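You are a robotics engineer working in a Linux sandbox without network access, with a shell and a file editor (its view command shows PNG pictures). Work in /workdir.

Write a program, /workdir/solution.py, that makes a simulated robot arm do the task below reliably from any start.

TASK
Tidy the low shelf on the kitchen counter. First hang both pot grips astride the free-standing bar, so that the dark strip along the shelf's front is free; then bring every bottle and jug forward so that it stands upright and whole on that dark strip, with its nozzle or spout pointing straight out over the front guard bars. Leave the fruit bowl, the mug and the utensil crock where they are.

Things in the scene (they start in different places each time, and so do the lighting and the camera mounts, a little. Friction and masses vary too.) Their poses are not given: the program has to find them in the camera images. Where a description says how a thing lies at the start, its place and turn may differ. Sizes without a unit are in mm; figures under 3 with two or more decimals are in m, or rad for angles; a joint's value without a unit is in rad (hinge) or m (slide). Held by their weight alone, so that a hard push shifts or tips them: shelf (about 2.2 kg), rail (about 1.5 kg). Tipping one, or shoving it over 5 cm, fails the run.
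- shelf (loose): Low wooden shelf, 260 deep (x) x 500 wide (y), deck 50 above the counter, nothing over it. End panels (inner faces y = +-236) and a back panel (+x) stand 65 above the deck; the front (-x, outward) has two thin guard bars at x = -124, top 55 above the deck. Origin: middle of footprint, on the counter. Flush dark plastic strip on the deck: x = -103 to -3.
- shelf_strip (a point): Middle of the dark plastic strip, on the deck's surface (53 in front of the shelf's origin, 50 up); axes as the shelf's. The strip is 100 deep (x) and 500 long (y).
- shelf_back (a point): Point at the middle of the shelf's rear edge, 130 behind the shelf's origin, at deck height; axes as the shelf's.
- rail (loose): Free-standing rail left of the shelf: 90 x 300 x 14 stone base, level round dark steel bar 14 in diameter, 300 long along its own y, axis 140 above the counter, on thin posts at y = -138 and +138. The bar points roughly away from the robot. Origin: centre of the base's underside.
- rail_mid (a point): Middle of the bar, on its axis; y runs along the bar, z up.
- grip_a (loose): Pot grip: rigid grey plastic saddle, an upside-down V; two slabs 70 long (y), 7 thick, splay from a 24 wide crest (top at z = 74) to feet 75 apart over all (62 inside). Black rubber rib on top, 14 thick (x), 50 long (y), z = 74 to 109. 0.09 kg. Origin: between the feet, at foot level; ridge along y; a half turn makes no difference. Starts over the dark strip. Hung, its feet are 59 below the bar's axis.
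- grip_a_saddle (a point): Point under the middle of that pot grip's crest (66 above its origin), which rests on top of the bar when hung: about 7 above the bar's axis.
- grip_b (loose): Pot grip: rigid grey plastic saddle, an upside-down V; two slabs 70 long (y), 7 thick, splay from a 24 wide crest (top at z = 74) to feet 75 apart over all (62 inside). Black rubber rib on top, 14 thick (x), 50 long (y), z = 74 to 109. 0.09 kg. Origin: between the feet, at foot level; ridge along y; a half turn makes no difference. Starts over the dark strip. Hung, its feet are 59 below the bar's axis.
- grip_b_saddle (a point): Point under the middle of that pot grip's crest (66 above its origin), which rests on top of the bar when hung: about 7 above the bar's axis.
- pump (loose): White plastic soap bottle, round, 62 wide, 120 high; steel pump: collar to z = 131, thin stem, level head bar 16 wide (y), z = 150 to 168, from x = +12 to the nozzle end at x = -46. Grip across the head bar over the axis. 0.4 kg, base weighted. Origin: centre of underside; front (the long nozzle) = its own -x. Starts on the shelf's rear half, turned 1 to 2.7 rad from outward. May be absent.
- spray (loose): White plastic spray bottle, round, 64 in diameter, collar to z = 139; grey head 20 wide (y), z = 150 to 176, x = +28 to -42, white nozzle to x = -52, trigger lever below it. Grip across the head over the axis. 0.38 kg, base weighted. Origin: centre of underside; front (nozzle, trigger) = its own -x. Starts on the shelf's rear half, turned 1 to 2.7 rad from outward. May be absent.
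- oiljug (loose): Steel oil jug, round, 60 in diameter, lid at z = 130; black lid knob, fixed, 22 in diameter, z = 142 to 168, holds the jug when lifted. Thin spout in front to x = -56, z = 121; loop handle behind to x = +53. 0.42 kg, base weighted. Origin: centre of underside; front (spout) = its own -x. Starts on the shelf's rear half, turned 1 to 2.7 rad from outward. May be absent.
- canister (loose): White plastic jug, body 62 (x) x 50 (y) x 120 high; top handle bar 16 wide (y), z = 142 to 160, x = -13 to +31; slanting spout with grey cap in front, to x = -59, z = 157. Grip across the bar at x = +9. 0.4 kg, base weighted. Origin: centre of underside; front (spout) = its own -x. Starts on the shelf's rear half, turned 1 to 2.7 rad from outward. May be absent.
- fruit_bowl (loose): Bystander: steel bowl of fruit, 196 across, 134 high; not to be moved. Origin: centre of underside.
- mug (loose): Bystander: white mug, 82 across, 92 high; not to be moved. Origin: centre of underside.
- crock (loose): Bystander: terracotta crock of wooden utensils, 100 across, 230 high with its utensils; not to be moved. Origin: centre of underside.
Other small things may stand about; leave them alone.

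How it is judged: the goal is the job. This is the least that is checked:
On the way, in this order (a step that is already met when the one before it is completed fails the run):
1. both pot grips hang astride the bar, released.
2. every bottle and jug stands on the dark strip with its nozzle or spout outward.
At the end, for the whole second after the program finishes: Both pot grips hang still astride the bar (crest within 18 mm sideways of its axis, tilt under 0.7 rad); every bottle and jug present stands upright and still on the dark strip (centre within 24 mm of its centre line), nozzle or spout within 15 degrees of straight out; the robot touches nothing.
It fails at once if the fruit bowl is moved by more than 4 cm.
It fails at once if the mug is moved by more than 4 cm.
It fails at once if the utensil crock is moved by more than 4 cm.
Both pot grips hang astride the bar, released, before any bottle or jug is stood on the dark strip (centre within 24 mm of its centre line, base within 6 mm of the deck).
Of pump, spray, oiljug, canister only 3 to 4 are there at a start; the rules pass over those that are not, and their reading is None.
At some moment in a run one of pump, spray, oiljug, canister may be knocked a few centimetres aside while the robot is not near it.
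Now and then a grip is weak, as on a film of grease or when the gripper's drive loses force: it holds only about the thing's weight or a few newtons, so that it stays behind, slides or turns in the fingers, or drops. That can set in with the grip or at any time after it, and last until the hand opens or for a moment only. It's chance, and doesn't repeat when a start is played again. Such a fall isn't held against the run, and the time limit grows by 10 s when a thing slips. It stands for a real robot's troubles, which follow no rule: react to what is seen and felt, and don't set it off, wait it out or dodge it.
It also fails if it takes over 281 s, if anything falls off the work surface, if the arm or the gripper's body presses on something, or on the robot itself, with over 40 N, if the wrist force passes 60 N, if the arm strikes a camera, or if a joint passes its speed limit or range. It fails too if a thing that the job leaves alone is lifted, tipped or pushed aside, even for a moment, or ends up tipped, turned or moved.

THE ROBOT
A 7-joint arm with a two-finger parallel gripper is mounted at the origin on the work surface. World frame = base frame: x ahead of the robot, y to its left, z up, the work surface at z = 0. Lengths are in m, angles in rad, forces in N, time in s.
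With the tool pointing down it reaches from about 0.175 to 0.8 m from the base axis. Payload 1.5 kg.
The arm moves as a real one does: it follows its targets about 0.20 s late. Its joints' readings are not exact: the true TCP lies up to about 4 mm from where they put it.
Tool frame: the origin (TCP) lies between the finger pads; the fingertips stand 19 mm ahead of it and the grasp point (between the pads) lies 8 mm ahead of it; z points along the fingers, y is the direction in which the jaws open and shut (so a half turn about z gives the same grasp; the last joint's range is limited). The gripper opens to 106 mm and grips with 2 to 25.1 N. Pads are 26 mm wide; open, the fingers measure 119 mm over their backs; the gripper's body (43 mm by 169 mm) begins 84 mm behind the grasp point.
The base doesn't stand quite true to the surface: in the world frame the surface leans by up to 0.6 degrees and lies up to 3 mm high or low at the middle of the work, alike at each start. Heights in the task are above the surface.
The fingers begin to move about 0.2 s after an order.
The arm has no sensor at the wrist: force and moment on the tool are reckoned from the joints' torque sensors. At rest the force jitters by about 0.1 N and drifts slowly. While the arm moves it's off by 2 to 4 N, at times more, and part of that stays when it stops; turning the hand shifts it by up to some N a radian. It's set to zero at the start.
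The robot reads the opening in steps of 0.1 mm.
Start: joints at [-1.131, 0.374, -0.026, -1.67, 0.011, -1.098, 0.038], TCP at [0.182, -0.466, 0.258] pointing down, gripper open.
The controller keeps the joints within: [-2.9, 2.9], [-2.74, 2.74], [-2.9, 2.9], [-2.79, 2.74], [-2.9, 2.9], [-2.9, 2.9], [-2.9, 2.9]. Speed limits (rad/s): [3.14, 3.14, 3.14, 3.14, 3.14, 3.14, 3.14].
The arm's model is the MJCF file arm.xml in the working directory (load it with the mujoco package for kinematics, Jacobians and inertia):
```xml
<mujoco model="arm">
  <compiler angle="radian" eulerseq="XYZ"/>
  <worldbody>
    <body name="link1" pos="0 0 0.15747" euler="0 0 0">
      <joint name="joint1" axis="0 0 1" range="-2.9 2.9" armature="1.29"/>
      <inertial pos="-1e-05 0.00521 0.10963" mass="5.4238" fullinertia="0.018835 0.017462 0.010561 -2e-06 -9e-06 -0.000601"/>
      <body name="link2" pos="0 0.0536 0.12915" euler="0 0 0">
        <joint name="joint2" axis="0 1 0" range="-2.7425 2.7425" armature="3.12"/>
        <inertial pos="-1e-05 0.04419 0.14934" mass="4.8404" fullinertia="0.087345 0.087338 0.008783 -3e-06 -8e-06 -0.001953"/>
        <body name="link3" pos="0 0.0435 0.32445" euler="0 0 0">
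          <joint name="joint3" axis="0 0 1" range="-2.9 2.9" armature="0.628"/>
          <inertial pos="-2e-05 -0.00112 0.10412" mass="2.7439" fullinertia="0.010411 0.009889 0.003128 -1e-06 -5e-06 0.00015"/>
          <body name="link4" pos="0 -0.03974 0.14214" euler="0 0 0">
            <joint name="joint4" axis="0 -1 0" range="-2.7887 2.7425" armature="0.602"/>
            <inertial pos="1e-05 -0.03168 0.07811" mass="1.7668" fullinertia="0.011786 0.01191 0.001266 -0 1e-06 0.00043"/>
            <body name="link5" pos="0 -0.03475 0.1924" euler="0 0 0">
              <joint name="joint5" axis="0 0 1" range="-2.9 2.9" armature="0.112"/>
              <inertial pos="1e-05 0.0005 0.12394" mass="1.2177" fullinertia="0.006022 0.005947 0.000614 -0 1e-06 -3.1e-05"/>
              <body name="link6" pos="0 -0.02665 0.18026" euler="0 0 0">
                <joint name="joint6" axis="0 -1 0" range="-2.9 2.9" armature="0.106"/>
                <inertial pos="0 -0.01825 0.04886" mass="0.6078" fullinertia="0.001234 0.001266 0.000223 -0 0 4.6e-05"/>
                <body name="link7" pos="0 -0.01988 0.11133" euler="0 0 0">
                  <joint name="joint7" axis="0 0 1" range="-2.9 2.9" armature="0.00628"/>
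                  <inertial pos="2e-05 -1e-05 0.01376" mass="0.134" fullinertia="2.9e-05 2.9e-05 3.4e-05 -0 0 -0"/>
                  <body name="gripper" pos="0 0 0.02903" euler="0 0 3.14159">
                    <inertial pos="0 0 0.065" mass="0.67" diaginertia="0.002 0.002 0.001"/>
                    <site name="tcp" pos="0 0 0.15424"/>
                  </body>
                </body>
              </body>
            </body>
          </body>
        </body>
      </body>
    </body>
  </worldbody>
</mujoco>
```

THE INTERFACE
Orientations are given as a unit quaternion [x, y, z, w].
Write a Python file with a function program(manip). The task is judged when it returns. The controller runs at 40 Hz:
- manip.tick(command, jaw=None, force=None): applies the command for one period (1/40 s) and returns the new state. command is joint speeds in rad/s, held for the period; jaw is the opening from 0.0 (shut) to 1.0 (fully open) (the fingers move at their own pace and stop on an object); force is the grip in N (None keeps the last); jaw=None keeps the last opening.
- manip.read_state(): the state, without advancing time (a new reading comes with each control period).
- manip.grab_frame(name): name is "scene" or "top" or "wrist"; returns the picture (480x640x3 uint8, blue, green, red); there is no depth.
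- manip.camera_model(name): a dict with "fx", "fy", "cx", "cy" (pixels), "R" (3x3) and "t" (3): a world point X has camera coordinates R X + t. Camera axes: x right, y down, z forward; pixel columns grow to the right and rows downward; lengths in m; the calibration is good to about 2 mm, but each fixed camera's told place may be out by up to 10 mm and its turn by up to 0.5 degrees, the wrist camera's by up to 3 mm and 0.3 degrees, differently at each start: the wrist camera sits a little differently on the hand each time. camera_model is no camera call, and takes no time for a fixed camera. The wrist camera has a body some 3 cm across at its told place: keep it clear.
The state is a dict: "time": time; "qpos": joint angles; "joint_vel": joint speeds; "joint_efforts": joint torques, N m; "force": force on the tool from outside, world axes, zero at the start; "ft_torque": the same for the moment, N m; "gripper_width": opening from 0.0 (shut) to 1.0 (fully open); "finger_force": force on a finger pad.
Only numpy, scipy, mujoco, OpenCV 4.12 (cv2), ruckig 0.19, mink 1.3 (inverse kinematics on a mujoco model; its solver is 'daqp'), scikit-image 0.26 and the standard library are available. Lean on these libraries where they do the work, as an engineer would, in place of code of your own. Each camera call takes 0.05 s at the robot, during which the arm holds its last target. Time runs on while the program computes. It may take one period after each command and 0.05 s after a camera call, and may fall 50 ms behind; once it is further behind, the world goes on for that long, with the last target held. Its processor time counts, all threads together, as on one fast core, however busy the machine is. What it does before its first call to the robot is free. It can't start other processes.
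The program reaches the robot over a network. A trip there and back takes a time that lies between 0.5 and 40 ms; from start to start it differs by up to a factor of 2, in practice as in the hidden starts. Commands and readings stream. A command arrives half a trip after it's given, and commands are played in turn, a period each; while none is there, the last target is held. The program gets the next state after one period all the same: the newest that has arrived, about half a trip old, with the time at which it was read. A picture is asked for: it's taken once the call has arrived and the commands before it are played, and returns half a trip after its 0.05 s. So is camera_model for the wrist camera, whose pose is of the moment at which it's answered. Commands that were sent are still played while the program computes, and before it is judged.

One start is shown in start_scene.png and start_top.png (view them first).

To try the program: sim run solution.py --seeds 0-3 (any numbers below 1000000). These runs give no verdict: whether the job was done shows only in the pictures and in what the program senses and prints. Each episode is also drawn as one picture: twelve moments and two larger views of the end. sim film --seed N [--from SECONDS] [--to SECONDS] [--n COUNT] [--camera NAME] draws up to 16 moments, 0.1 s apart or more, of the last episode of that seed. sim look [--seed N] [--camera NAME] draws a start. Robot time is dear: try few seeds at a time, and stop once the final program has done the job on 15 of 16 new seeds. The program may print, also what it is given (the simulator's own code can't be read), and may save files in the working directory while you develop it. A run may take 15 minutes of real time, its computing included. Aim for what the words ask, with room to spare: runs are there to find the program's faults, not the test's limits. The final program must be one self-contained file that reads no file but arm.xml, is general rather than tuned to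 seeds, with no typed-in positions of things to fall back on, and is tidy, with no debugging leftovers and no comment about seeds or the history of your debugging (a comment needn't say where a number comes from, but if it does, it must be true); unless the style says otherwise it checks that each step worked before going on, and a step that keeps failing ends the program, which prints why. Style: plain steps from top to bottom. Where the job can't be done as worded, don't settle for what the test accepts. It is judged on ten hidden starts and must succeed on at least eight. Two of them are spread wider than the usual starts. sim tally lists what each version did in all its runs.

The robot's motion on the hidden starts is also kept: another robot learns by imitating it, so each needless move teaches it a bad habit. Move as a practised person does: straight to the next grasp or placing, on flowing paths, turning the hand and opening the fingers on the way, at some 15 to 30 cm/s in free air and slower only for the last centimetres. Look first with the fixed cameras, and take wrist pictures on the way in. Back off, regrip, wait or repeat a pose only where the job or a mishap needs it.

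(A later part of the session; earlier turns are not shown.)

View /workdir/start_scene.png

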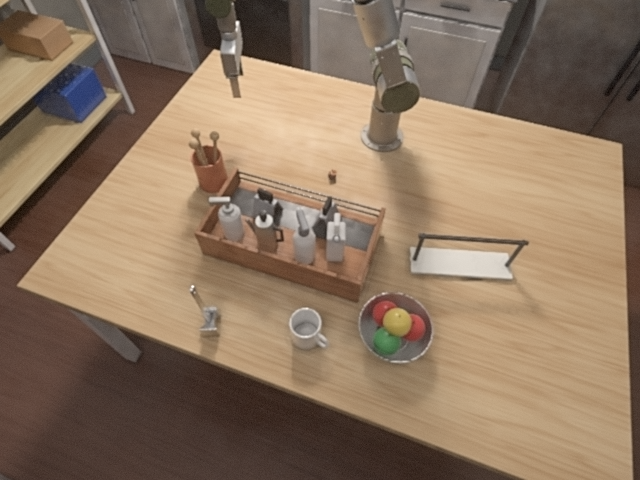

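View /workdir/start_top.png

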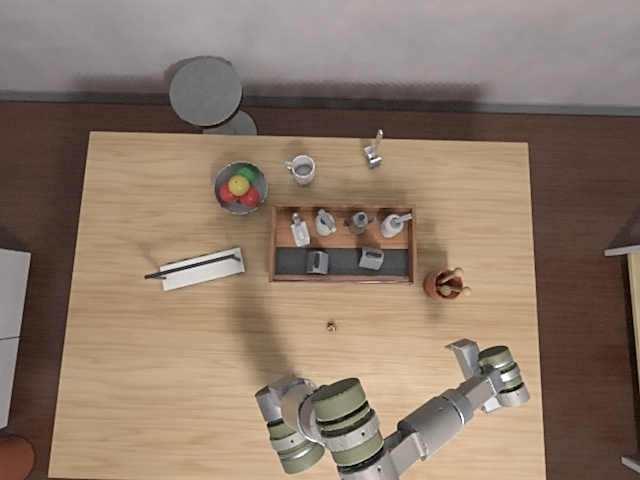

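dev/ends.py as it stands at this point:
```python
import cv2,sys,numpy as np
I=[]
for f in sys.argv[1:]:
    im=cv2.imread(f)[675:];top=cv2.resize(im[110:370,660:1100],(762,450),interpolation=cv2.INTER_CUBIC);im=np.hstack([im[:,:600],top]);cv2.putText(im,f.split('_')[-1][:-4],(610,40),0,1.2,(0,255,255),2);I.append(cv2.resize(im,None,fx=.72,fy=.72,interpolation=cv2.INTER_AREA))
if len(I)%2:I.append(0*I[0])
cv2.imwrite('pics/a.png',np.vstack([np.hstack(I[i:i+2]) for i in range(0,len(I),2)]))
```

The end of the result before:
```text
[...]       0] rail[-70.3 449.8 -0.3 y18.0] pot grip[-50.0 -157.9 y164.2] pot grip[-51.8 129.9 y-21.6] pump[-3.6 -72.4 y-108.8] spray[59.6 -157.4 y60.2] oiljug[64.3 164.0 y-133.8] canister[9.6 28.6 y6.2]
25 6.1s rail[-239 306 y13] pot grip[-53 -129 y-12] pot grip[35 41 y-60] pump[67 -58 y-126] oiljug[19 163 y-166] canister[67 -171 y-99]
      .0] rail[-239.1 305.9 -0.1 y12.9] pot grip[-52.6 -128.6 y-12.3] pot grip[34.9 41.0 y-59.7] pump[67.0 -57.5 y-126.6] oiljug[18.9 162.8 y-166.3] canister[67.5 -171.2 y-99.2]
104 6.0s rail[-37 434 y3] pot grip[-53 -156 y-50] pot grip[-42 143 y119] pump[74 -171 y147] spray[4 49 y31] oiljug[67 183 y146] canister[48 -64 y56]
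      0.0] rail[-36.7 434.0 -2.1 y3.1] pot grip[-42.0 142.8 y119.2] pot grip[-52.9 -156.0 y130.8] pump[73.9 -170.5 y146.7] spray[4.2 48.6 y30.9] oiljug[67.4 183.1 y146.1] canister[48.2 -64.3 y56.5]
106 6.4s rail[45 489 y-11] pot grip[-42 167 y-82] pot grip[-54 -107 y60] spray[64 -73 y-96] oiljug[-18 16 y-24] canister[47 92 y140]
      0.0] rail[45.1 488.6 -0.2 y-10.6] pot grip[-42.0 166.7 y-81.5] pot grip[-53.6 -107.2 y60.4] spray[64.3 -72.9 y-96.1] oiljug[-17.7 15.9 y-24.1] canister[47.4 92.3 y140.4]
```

```bash
cd /workdir && awk 'length>120' solution.py; md5sum solution.py; sim run solution.py --seeds 104,106 | tee data/val3.txt; python dev/ends.py $(grep -o '/workdir/pics/film.*png' data/val3.txt)
```

View /workdir/pics/a.png

```text
dcfece9adf1e2310788292828aa7fabe  solution.py
seed 104: ran (52.47 s, 4.95 s of it while the program computed)
  peaks (forces smoothed over 0.04 s; joint_speed as a share of its limit): {'wrist_N': 6.08, 'joint_speed': 0.58}
  printed:
    The pump is not where it should be; looking for it.
    Done: both pot grips hang on the bar, and the bottles and jugs face out on the strip.
seed 106: ran (44.21 s, 4.15 s of it while the program computed)
  peaks (forces smoothed over 0.04 s; joint_speed as a share of its limit): {'wrist_N': 5.54, 'joint_speed': 0.58}
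  printed:
    Done: both pot grips hang on the bar, and the bottles and jugs face out on the strip.
seed 104 drawn, picture: /workdir/pics/film_62_104.png
seed 106 drawn, picture: /workdir/pics/film_62_106.png
2 run
```

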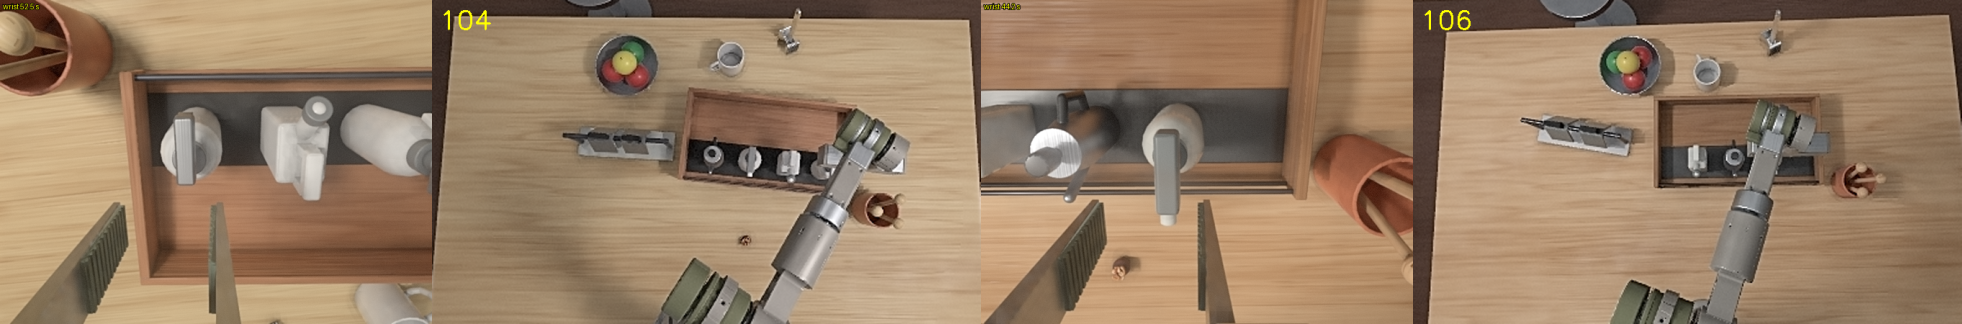

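```bash
cd /workdir && sed -i 's/im\[110:370,660:1100\],(762,450)/im[165:295,695:1015],(1108,450)/; s/fx=.72,fy=.72/fx=1,fy=1/; /^if len/d; s/np.vstack(.*/np.vstack(I))/' dev/ends.py; sim run solution.py --seeds 200-203 | tee data/val4.txt; python dev/ends.py $(grep -o '/workdir/pics/film.*png' data/val4.txt)
```

View /workdir/pics/a.png

```text
seed 200: ran (47.38 s, 4.59 s of it while the program computed)
  peaks (forces smoothed over 0.04 s; joint_speed as a share of its limit): {'wrist_N': 11.25, 'joint_speed': 0.51}
  printed:
    Done: both pot grips hang on the bar, and the bottles and jugs face out on the strip.
seed 201: ran (45.18 s, 4.43 s of it while the program computed)
  peaks (forces smoothed over 0.04 s; joint_speed as a share of its limit): {'wrist_N': 5.75, 'joint_speed': 0.42}
  printed:
    Done: both pot grips hang on the bar, and the bottles and jugs face out on the strip.
seed 202: ran (44.42 s, 5.13 s of it while the program computed)
  peaks (forces smoothed over 0.04 s; joint_speed as a share of its limit): {'wrist_N': 8.61, 'joint_speed': 0.56}
  printed:
    Done: both pot grips hang on the bar, and the bottles and jugs face out on the strip.
seed 203: ran (51.37 s, 4.87 s of it while the program computed)
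  peaks (forces smoothed over 0.04 s; joint_speed as a share of its limit): {'wrist_N': 5.85, 'joint_speed': 0.57}
  printed:
    Done: both pot grips hang on the bar, and the bottles and jugs face out on the strip.
seed 200 drawn, picture: /workdir/pics/film_66_200.png
seed 201 drawn, picture: /workdir/pics/film_66_201.png
seed 202 drawn, picture: /workdir/pics/film_66_202.png
seed 203 drawn, picture: /workdir/pics/film_66_203.png
4 run
```

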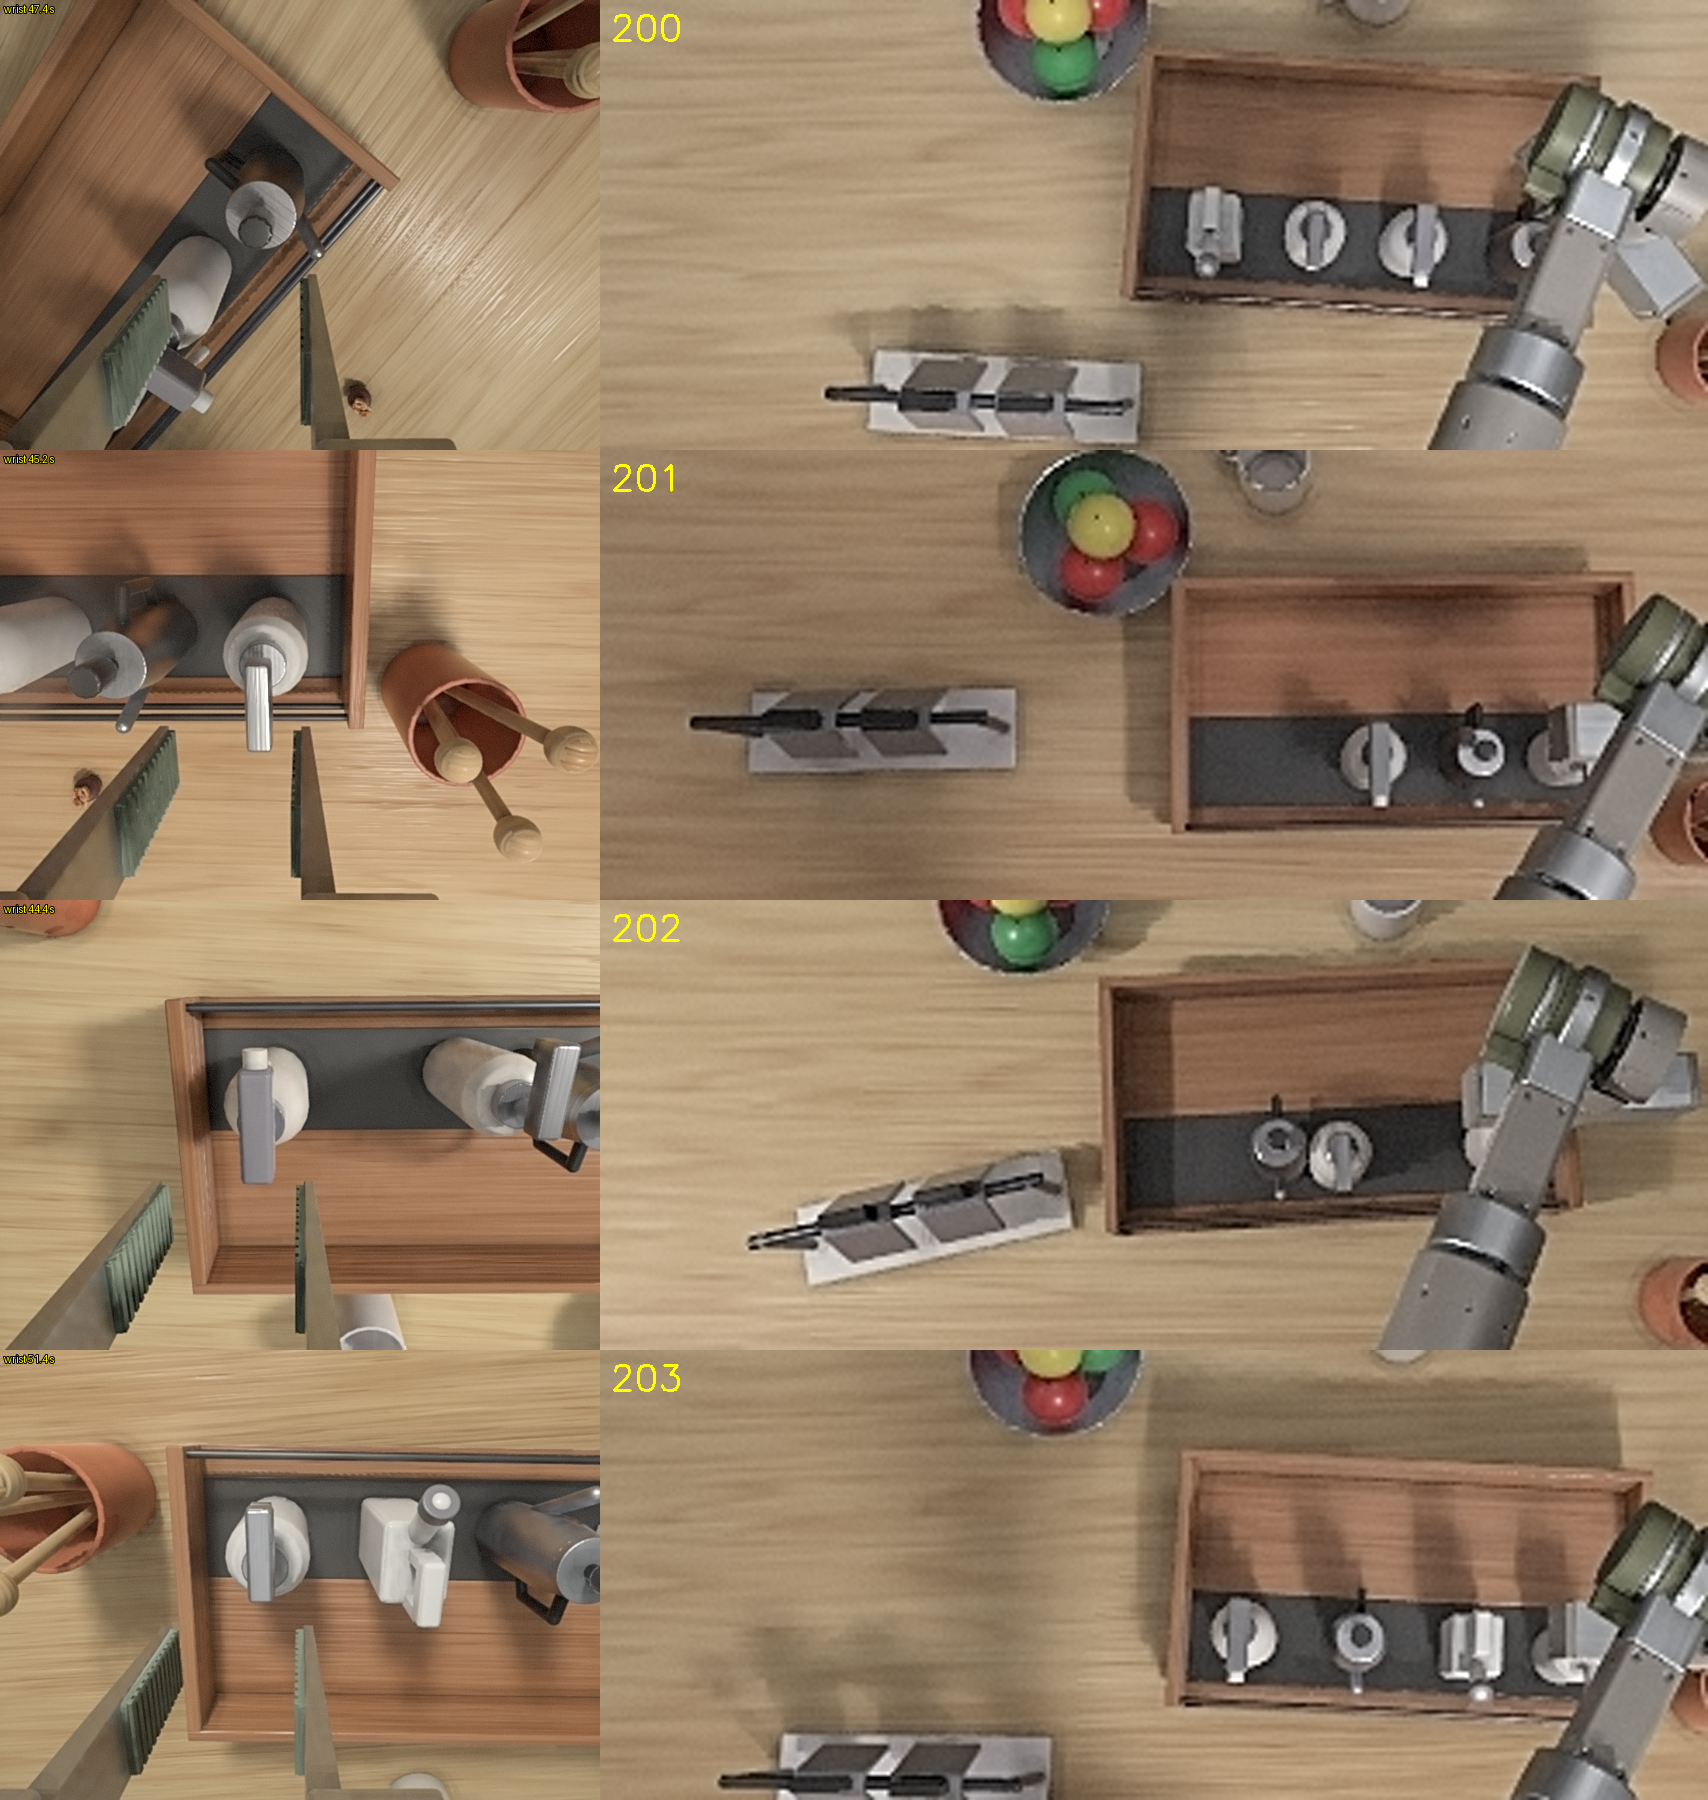

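```bash
cd /workdir && sim run solution.py --seeds 204-207 | tee data/val5.txt; python dev/ends.py $(grep -o '/workdir/pics/film.*png' data/val5.txt)
```

View /workdir/pics/a.png

```text
seed 204: ran (43.14 s, 4.47 s of it while the program computed)
  peaks (forces smoothed over 0.04 s; joint_speed as a share of its limit): {'wrist_N': 6.33, 'joint_speed': 0.42}
  printed:
    Done: both pot grips hang on the bar, and the bottles and jugs face out on the strip.
seed 205: ran (47.13 s, 4.79 s of it while the program computed)
  peaks (forces smoothed over 0.04 s; joint_speed as a share of its limit): {'wrist_N': 6.71, 'joint_speed': 0.4}
  printed:
    Done: both pot grips hang on the bar, and the bottles and jugs face out on the strip.
seed 206: ran (48.32 s, 4.72 s of it while the program computed)
  peaks (forces smoothed over 0.04 s; joint_speed as a share of its limit): {'wrist_N': 5.91, 'joint_speed': 0.54}
  printed:
    Done: both pot grips hang on the bar, and the bottles and jugs face out on the strip.
seed 207: ran (56.37 s, 4.9 s of it while the program computed)
  peaks (forces smoothed over 0.04 s; joint_speed as a share of its limit): {'wrist_N': 7.98, 'joint_speed': 0.59}
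  printed:
    The canister is not where it should be; looking for it.
    Done: both pot grips hang on the bar, and the bottles and jugs face out on the strip.
seed 204 drawn, picture: /workdir/pics/film_70_204.png
seed 205 drawn, picture: /workdir/pics/film_70_205.png
seed 206 drawn, picture: /workdir/pics/film_70_206.png
seed 207 drawn, picture: /workdir/pics/film_70_207.png
4 run
```

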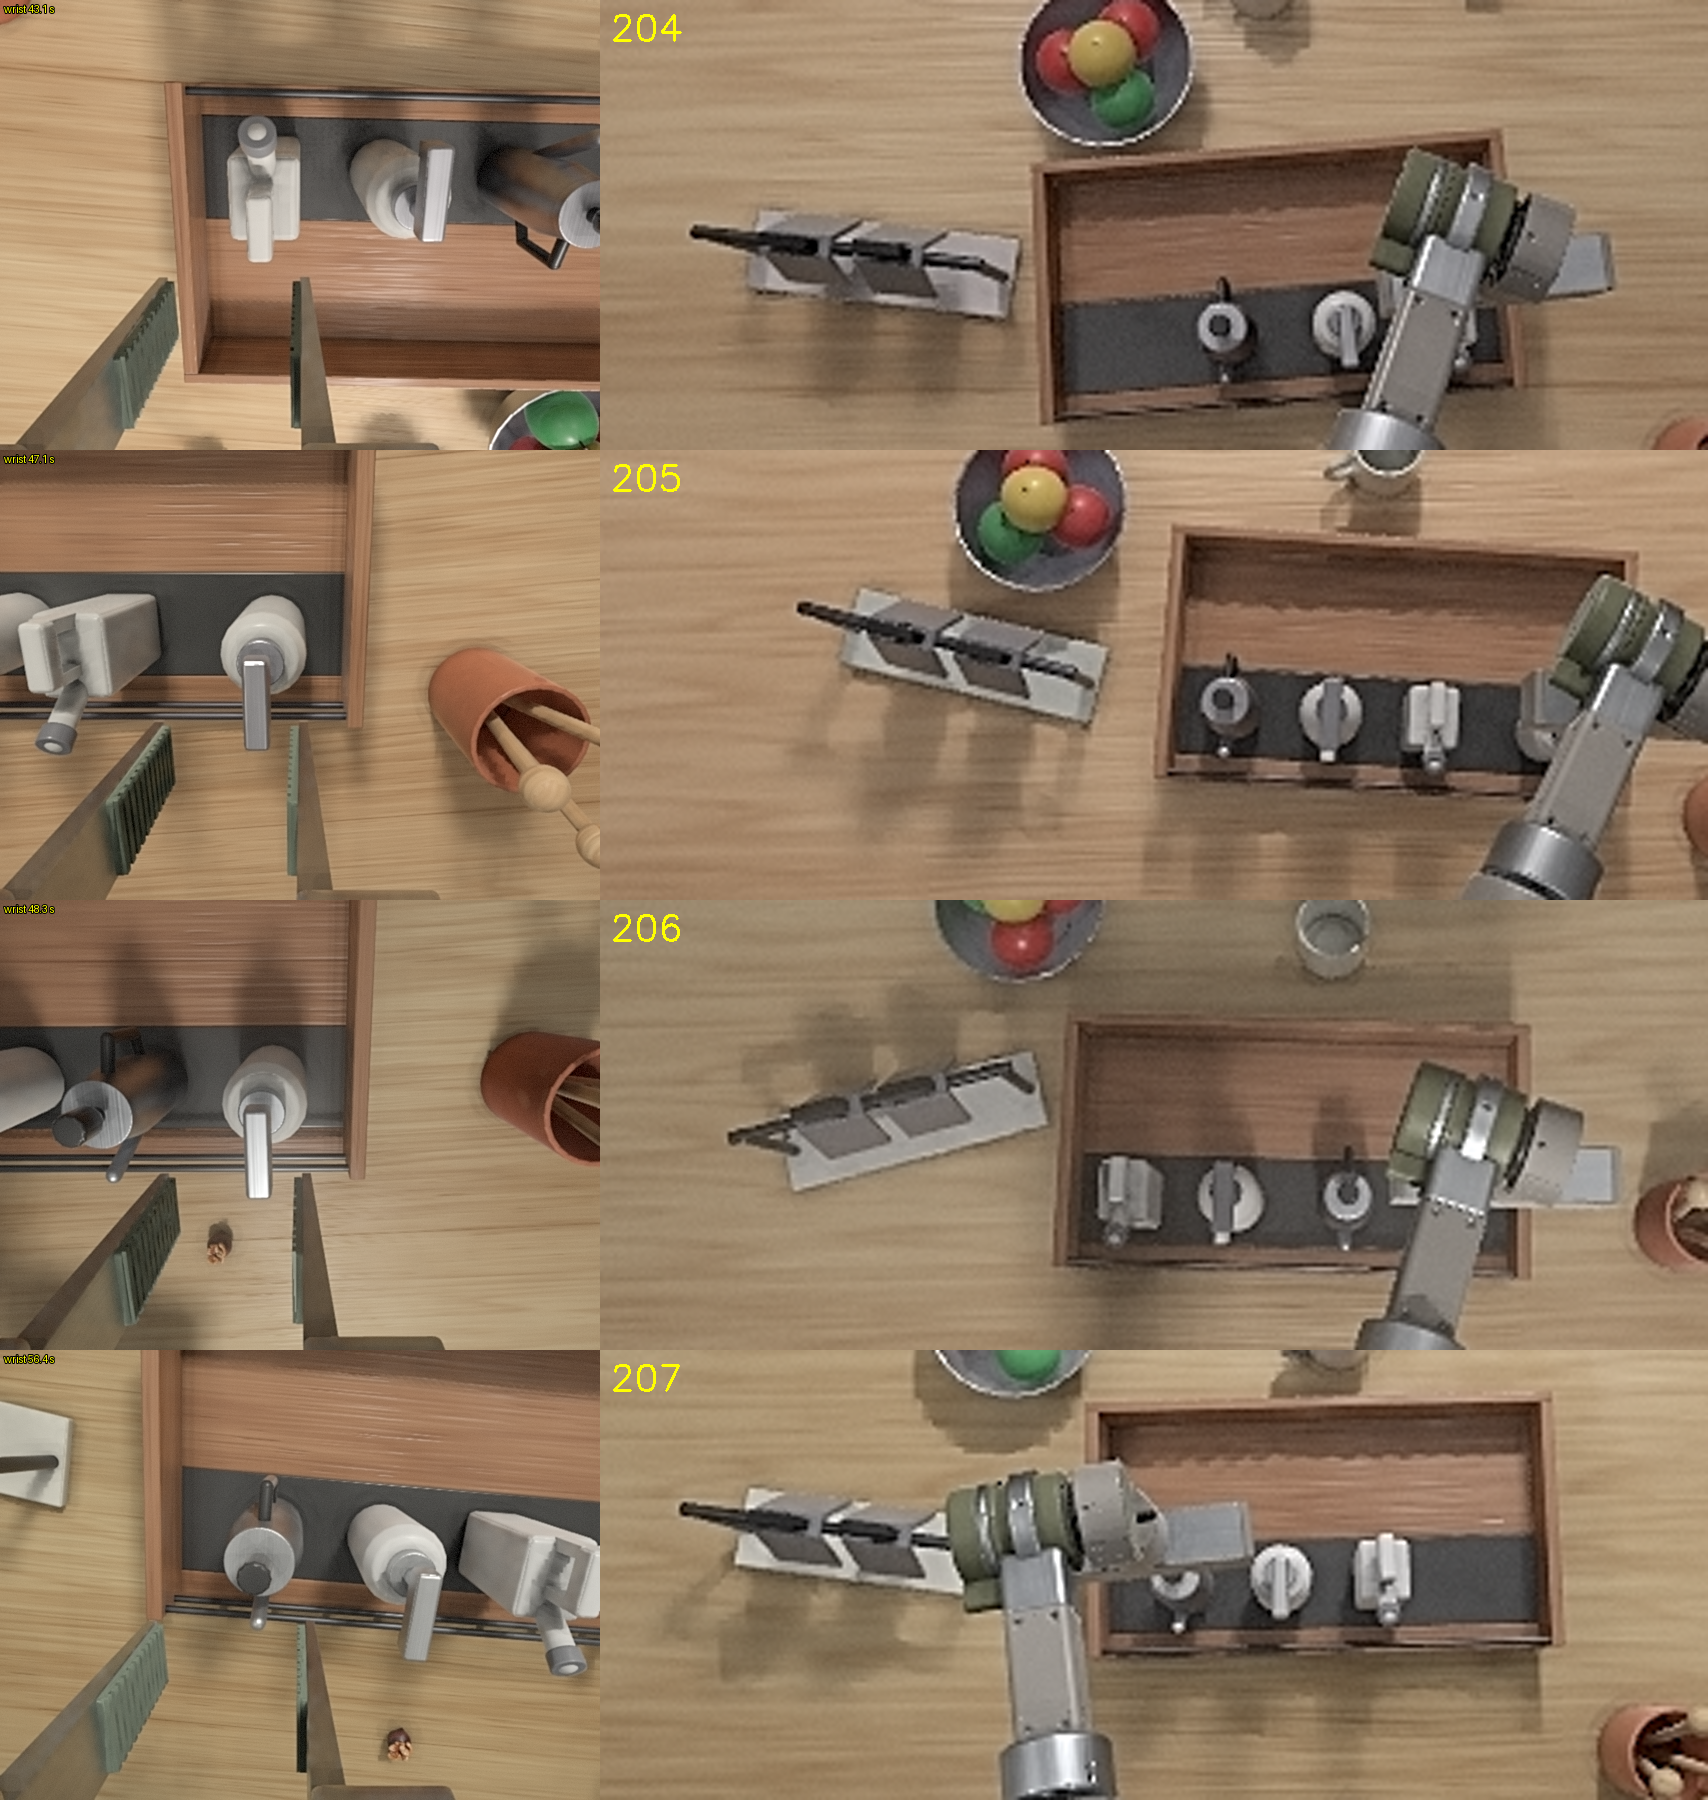

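```bash
cd /workdir && sim run solution.py --seeds 208-211 | tee data/val6.txt; python dev/ends.py $(grep -o '/workdir/pics/film.*png' data/val6.txt)
```

View /workdir/pics/a.png

```text
seed 208: ran (53.82 s, 5.19 s of it while the program computed)
  peaks (forces smoothed over 0.04 s; joint_speed as a share of its limit): {'wrist_N': 6.09, 'joint_speed': 0.57}
  printed:
    Done: both pot grips hang on the bar, and the bottles and jugs face out on the strip.
seed 209: ran (52.23 s, 6.08 s of it while the program computed)
  peaks (forces smoothed over 0.04 s; joint_speed as a share of its limit): {'wrist_N': 5.93, 'joint_speed': 0.53}
  printed:
    Done: both pot grips hang on the bar, and the bottles and jugs face out on the strip.
seed 210: ran (49.83 s, 5.39 s of it while the program computed)
  peaks (forces smoothed over 0.04 s; joint_speed as a share of its limit): {'wrist_N': 8.4, 'joint_speed': 0.51}
  printed:
    Done: both pot grips hang on the bar, and the bottles and jugs face out on the strip.
seed 211: ran (47.15 s, 5.45 s of it while the program computed)
  peaks (forces smoothed over 0.04 s; joint_speed as a share of its limit): {'wrist_N': 5.75, 'joint_speed': 0.46}
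  printed:
    Done: both pot grips hang on the bar, and the bottles and jugs face out on the strip.
seed 208 drawn, picture: /workdir/pics/film_74_208.png
seed 209 drawn, picture: /workdir/pics/film_74_209.png
seed 210 drawn, picture: /workdir/pics/film_74_210.png
seed 211 drawn, picture: /workdir/pics/film_74_211.png
4 run
```

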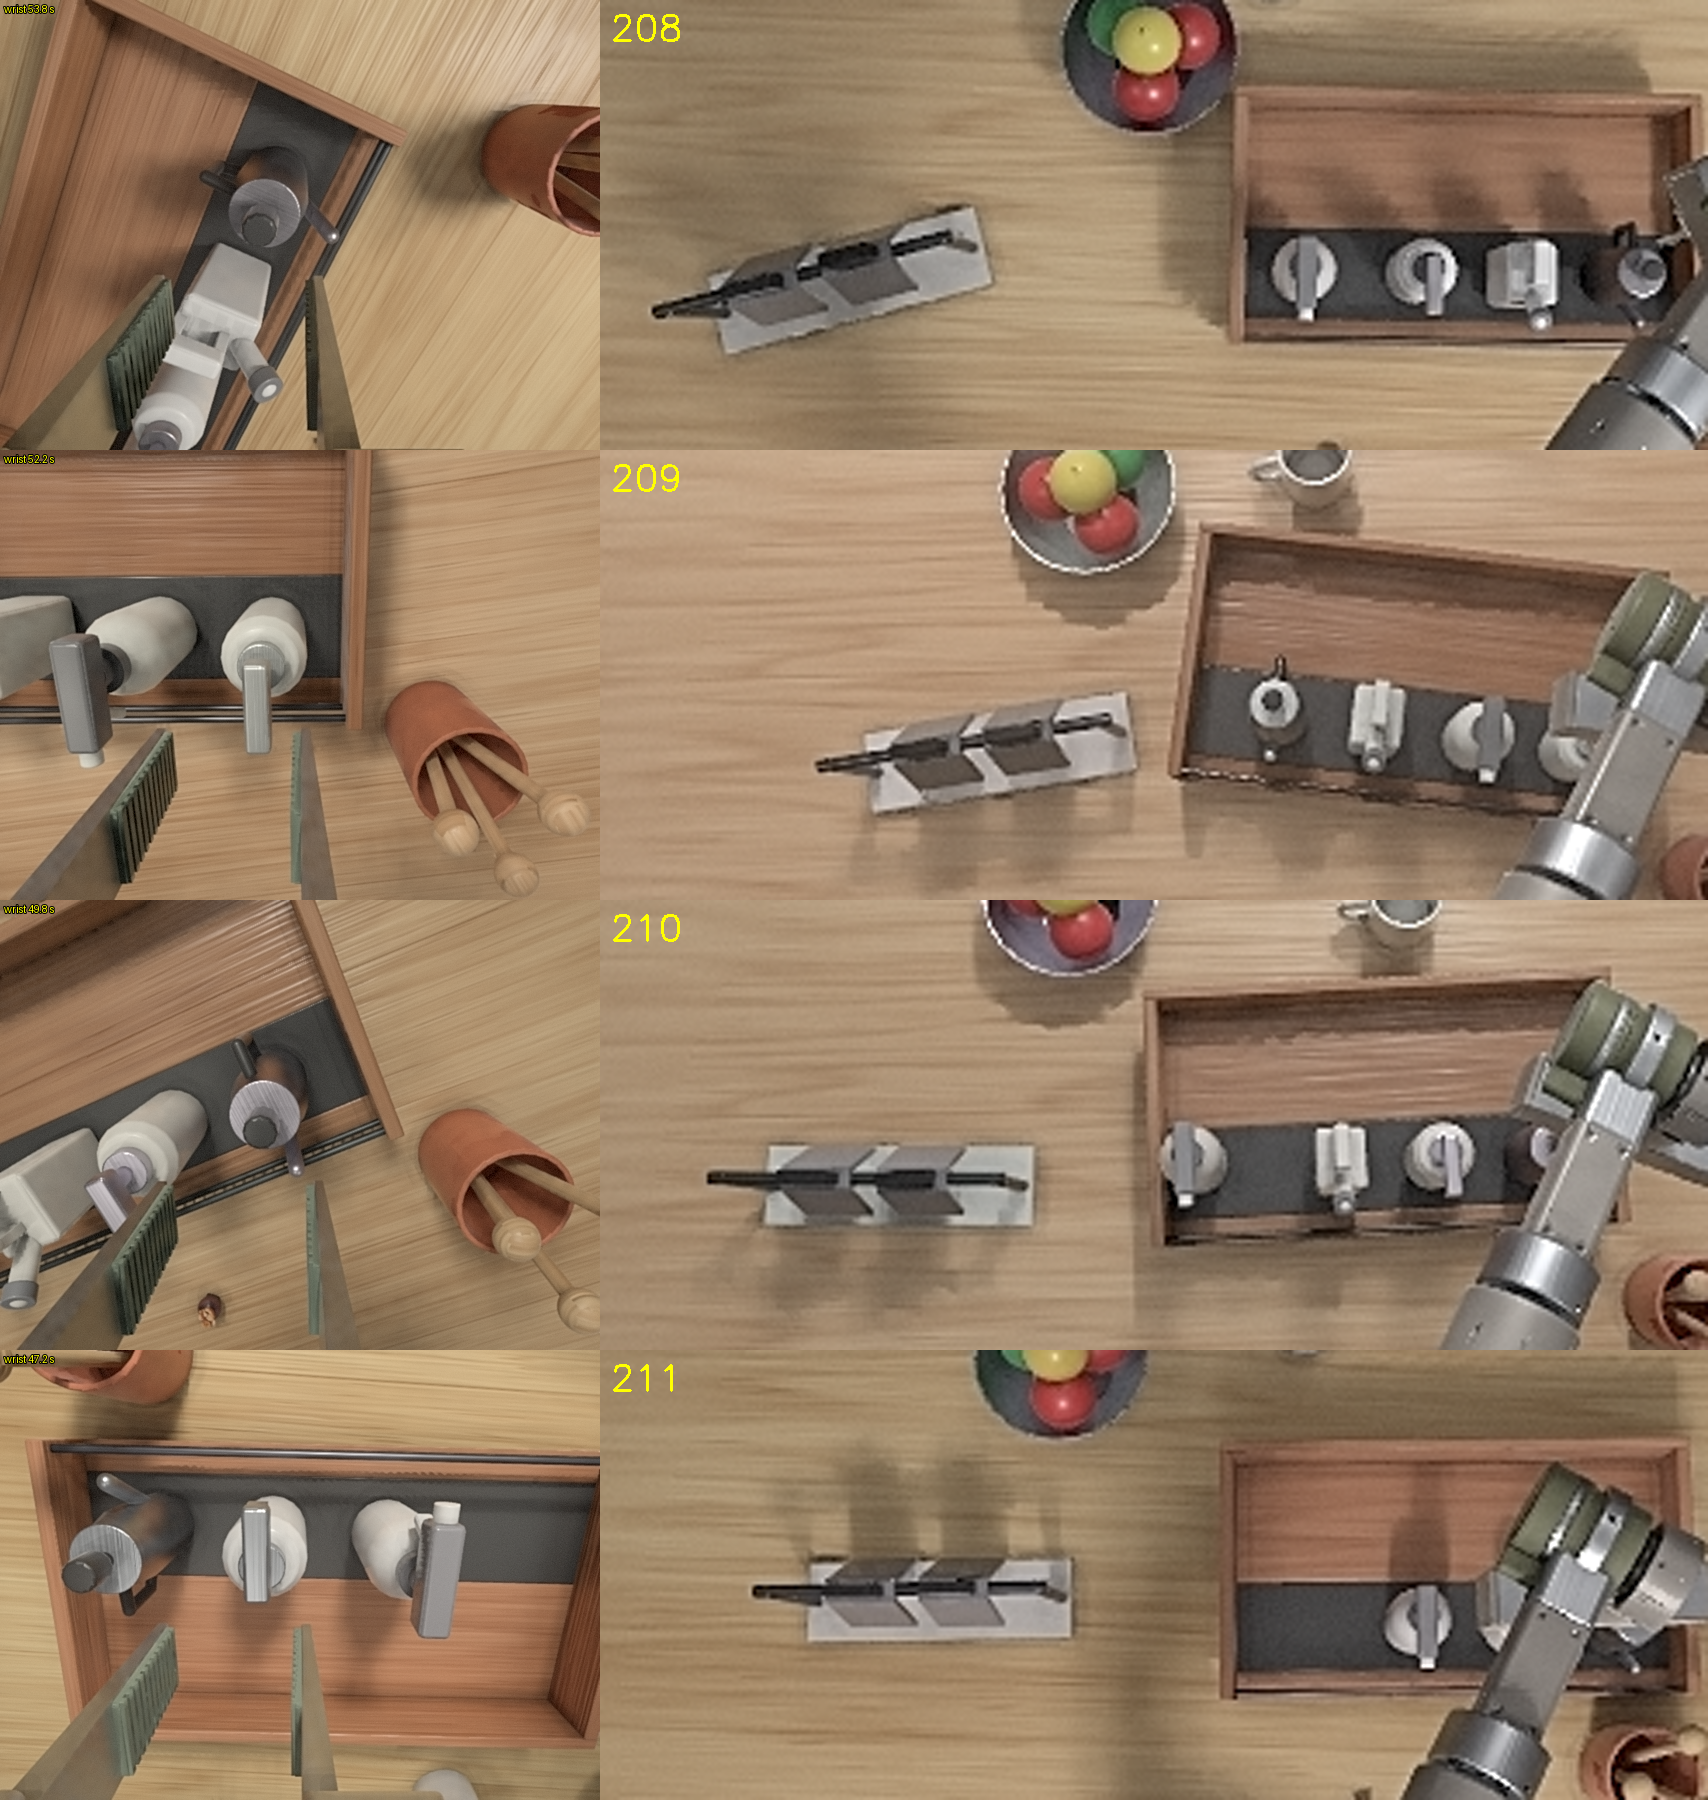

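```bash
cd /workdir && sim run solution.py --seeds 212-215 | tee data/val7.txt; python dev/ends.py $(grep -o '/workdir/pics/film.*png' data/val7.txt); sim tally; md5sum solution.py; grep -n -i -E 'seed|debug|open\(|pickle|todo' solution.py; wc -l solution.py
```

View /workdir/pics/a.png

```text
seed 212: ran (44.58 s, 4.79 s of it while the program computed)
  peaks (forces smoothed over 0.04 s; joint_speed as a share of its limit): {'wrist_N': 5.76, 'joint_speed': 0.59}
  printed:
    Done: both pot grips hang on the bar, and the bottles and jugs face out on the strip.
seed 213: ran (46.93 s, 4.83 s of it while the program computed)
  peaks (forces smoothed over 0.04 s; joint_speed as a share of its limit): {'wrist_N': 9.41, 'joint_speed': 0.5}
  printed:
    Done: both pot grips hang on the bar, and the bottles and jugs face out on the strip.
seed 214: ran (46.85 s, 4.57 s of it while the program computed)
  peaks (forces smoothed over 0.04 s; joint_speed as a share of its limit): {'wrist_N': 6.06, 'joint_speed': 0.49}
  printed:
    The pot grip is not where it should be; looking for it.
    Done: both pot grips hang on the bar, and the bottles and jugs face out on the strip.
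seed 215: ran (45.52 s, 5.18 s of it while the program computed)
  peaks (forces smoothed over 0.04 s; joint_speed as a share of its limit): {'wrist_N': 5.54, 'joint_speed': 0.52}
  printed:
    Done: both pot grips hang on the bar, and the bottles and jugs face out on the strip.
seed 212 drawn, picture: /workdir/pics/film_78_212.png
seed 213 drawn, picture: /workdir/pics/film_78_213.png
seed 214 drawn, picture: /workdir/pics/film_78_214.png
seed 215 drawn, picture: /workdir/pics/film_78_215.png
4 run
versions 1-3: 15 runs
version 4, dev/run.py: 4 runs, on seeds 0-3; peak wrist force 12 N, highest fall 2 mm, largest shift of a thing to be left alone 0 mm
version 5, dev/run.py: 4 runs, on seeds 2,4-5,8; peak wrist force 12 N, highest fall 1 mm, largest shift of a thing to be left alone 0 mm
version 6, dev/drop.py: 4 runs, on seeds 6-7,9-10; peak wrist force 64 N, highest fall 95 mm, largest shift of a thing to be left alone 0 mm
version 7, dev/drop.py: 4 runs, on seeds 6-7,10-11; peak wrist force 1 N, highest fall 0 mm, largest shift of a thing to be left alone 0 mm
version 8, dev/drop.py: 2 runs, on seeds 7,10; peak wrist force 5 N, highest fall 44 mm, largest shift of a thing to be left alone 0 mm
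version 9, dev/drop.py: 4 runs, on seeds 6-7,10-11; peak wrist force 10 N, highest fall 135 mm, largest shift of a thing to be left alone 0 mm
version 10, dev/run.py: 8 runs, on seeds 20-27; peak wrist force 11 N, highest fall 3 mm, largest shift of a thing to be left alone 0 mm
version 11, dev/run.py: 1 runs, on seeds 20; peak wrist force 6 N, highest fall 3 mm, largest shift of a thing to be left alone 0 mm
version 12, dev/drop.py: 2 runs, on seeds 21,25; peak wrist force 10 N, highest fall 20 mm, largest shift of a thing to be left alone 0 mm
version 13, solution.py: 10 runs, on seeds 100-109; peak wrist force 14 N, highest fall 3 mm, largest shift of a thing to be left alone 0 mm
version 14, dev/run.py: 2 runs, on seeds 104,106; peak wrist force 6 N, highest fall 0 mm, largest shift of a thing to be left alone 0 mm
version 15, solution.py as it stands: 18 runs, on seeds 104,106,200-215; peak wrist force 11 N, highest fall 3 mm, largest shift of a thing to be left alone 0 mm
dcfece9adf1e2310788292828aa7fabe  solution.py
1332 solution.py
```

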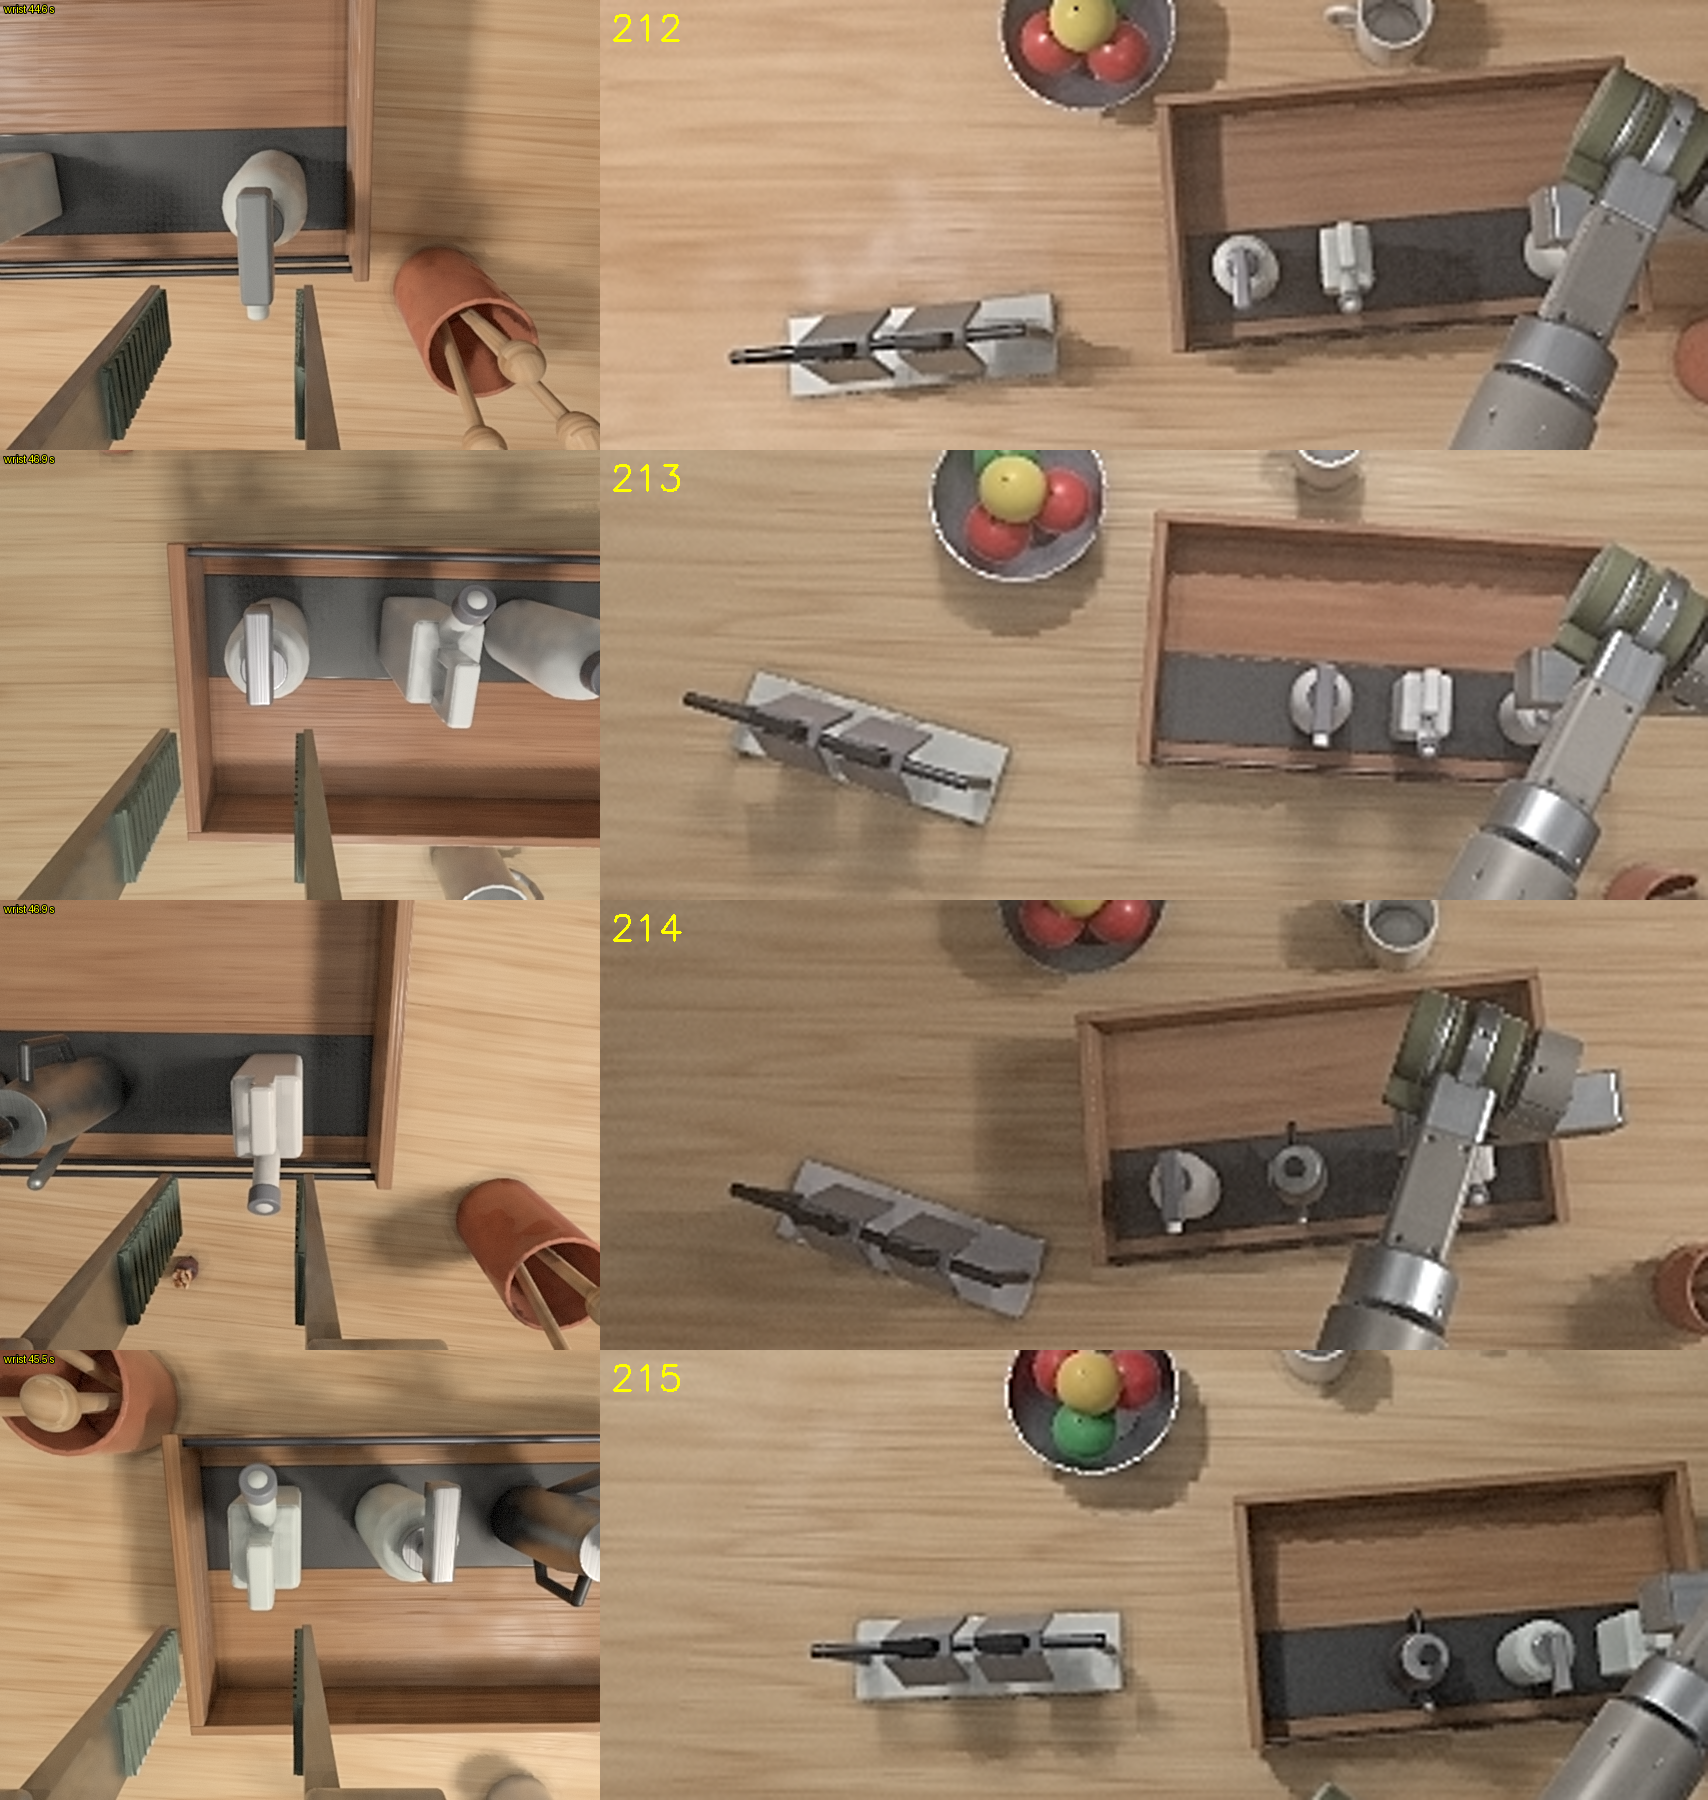

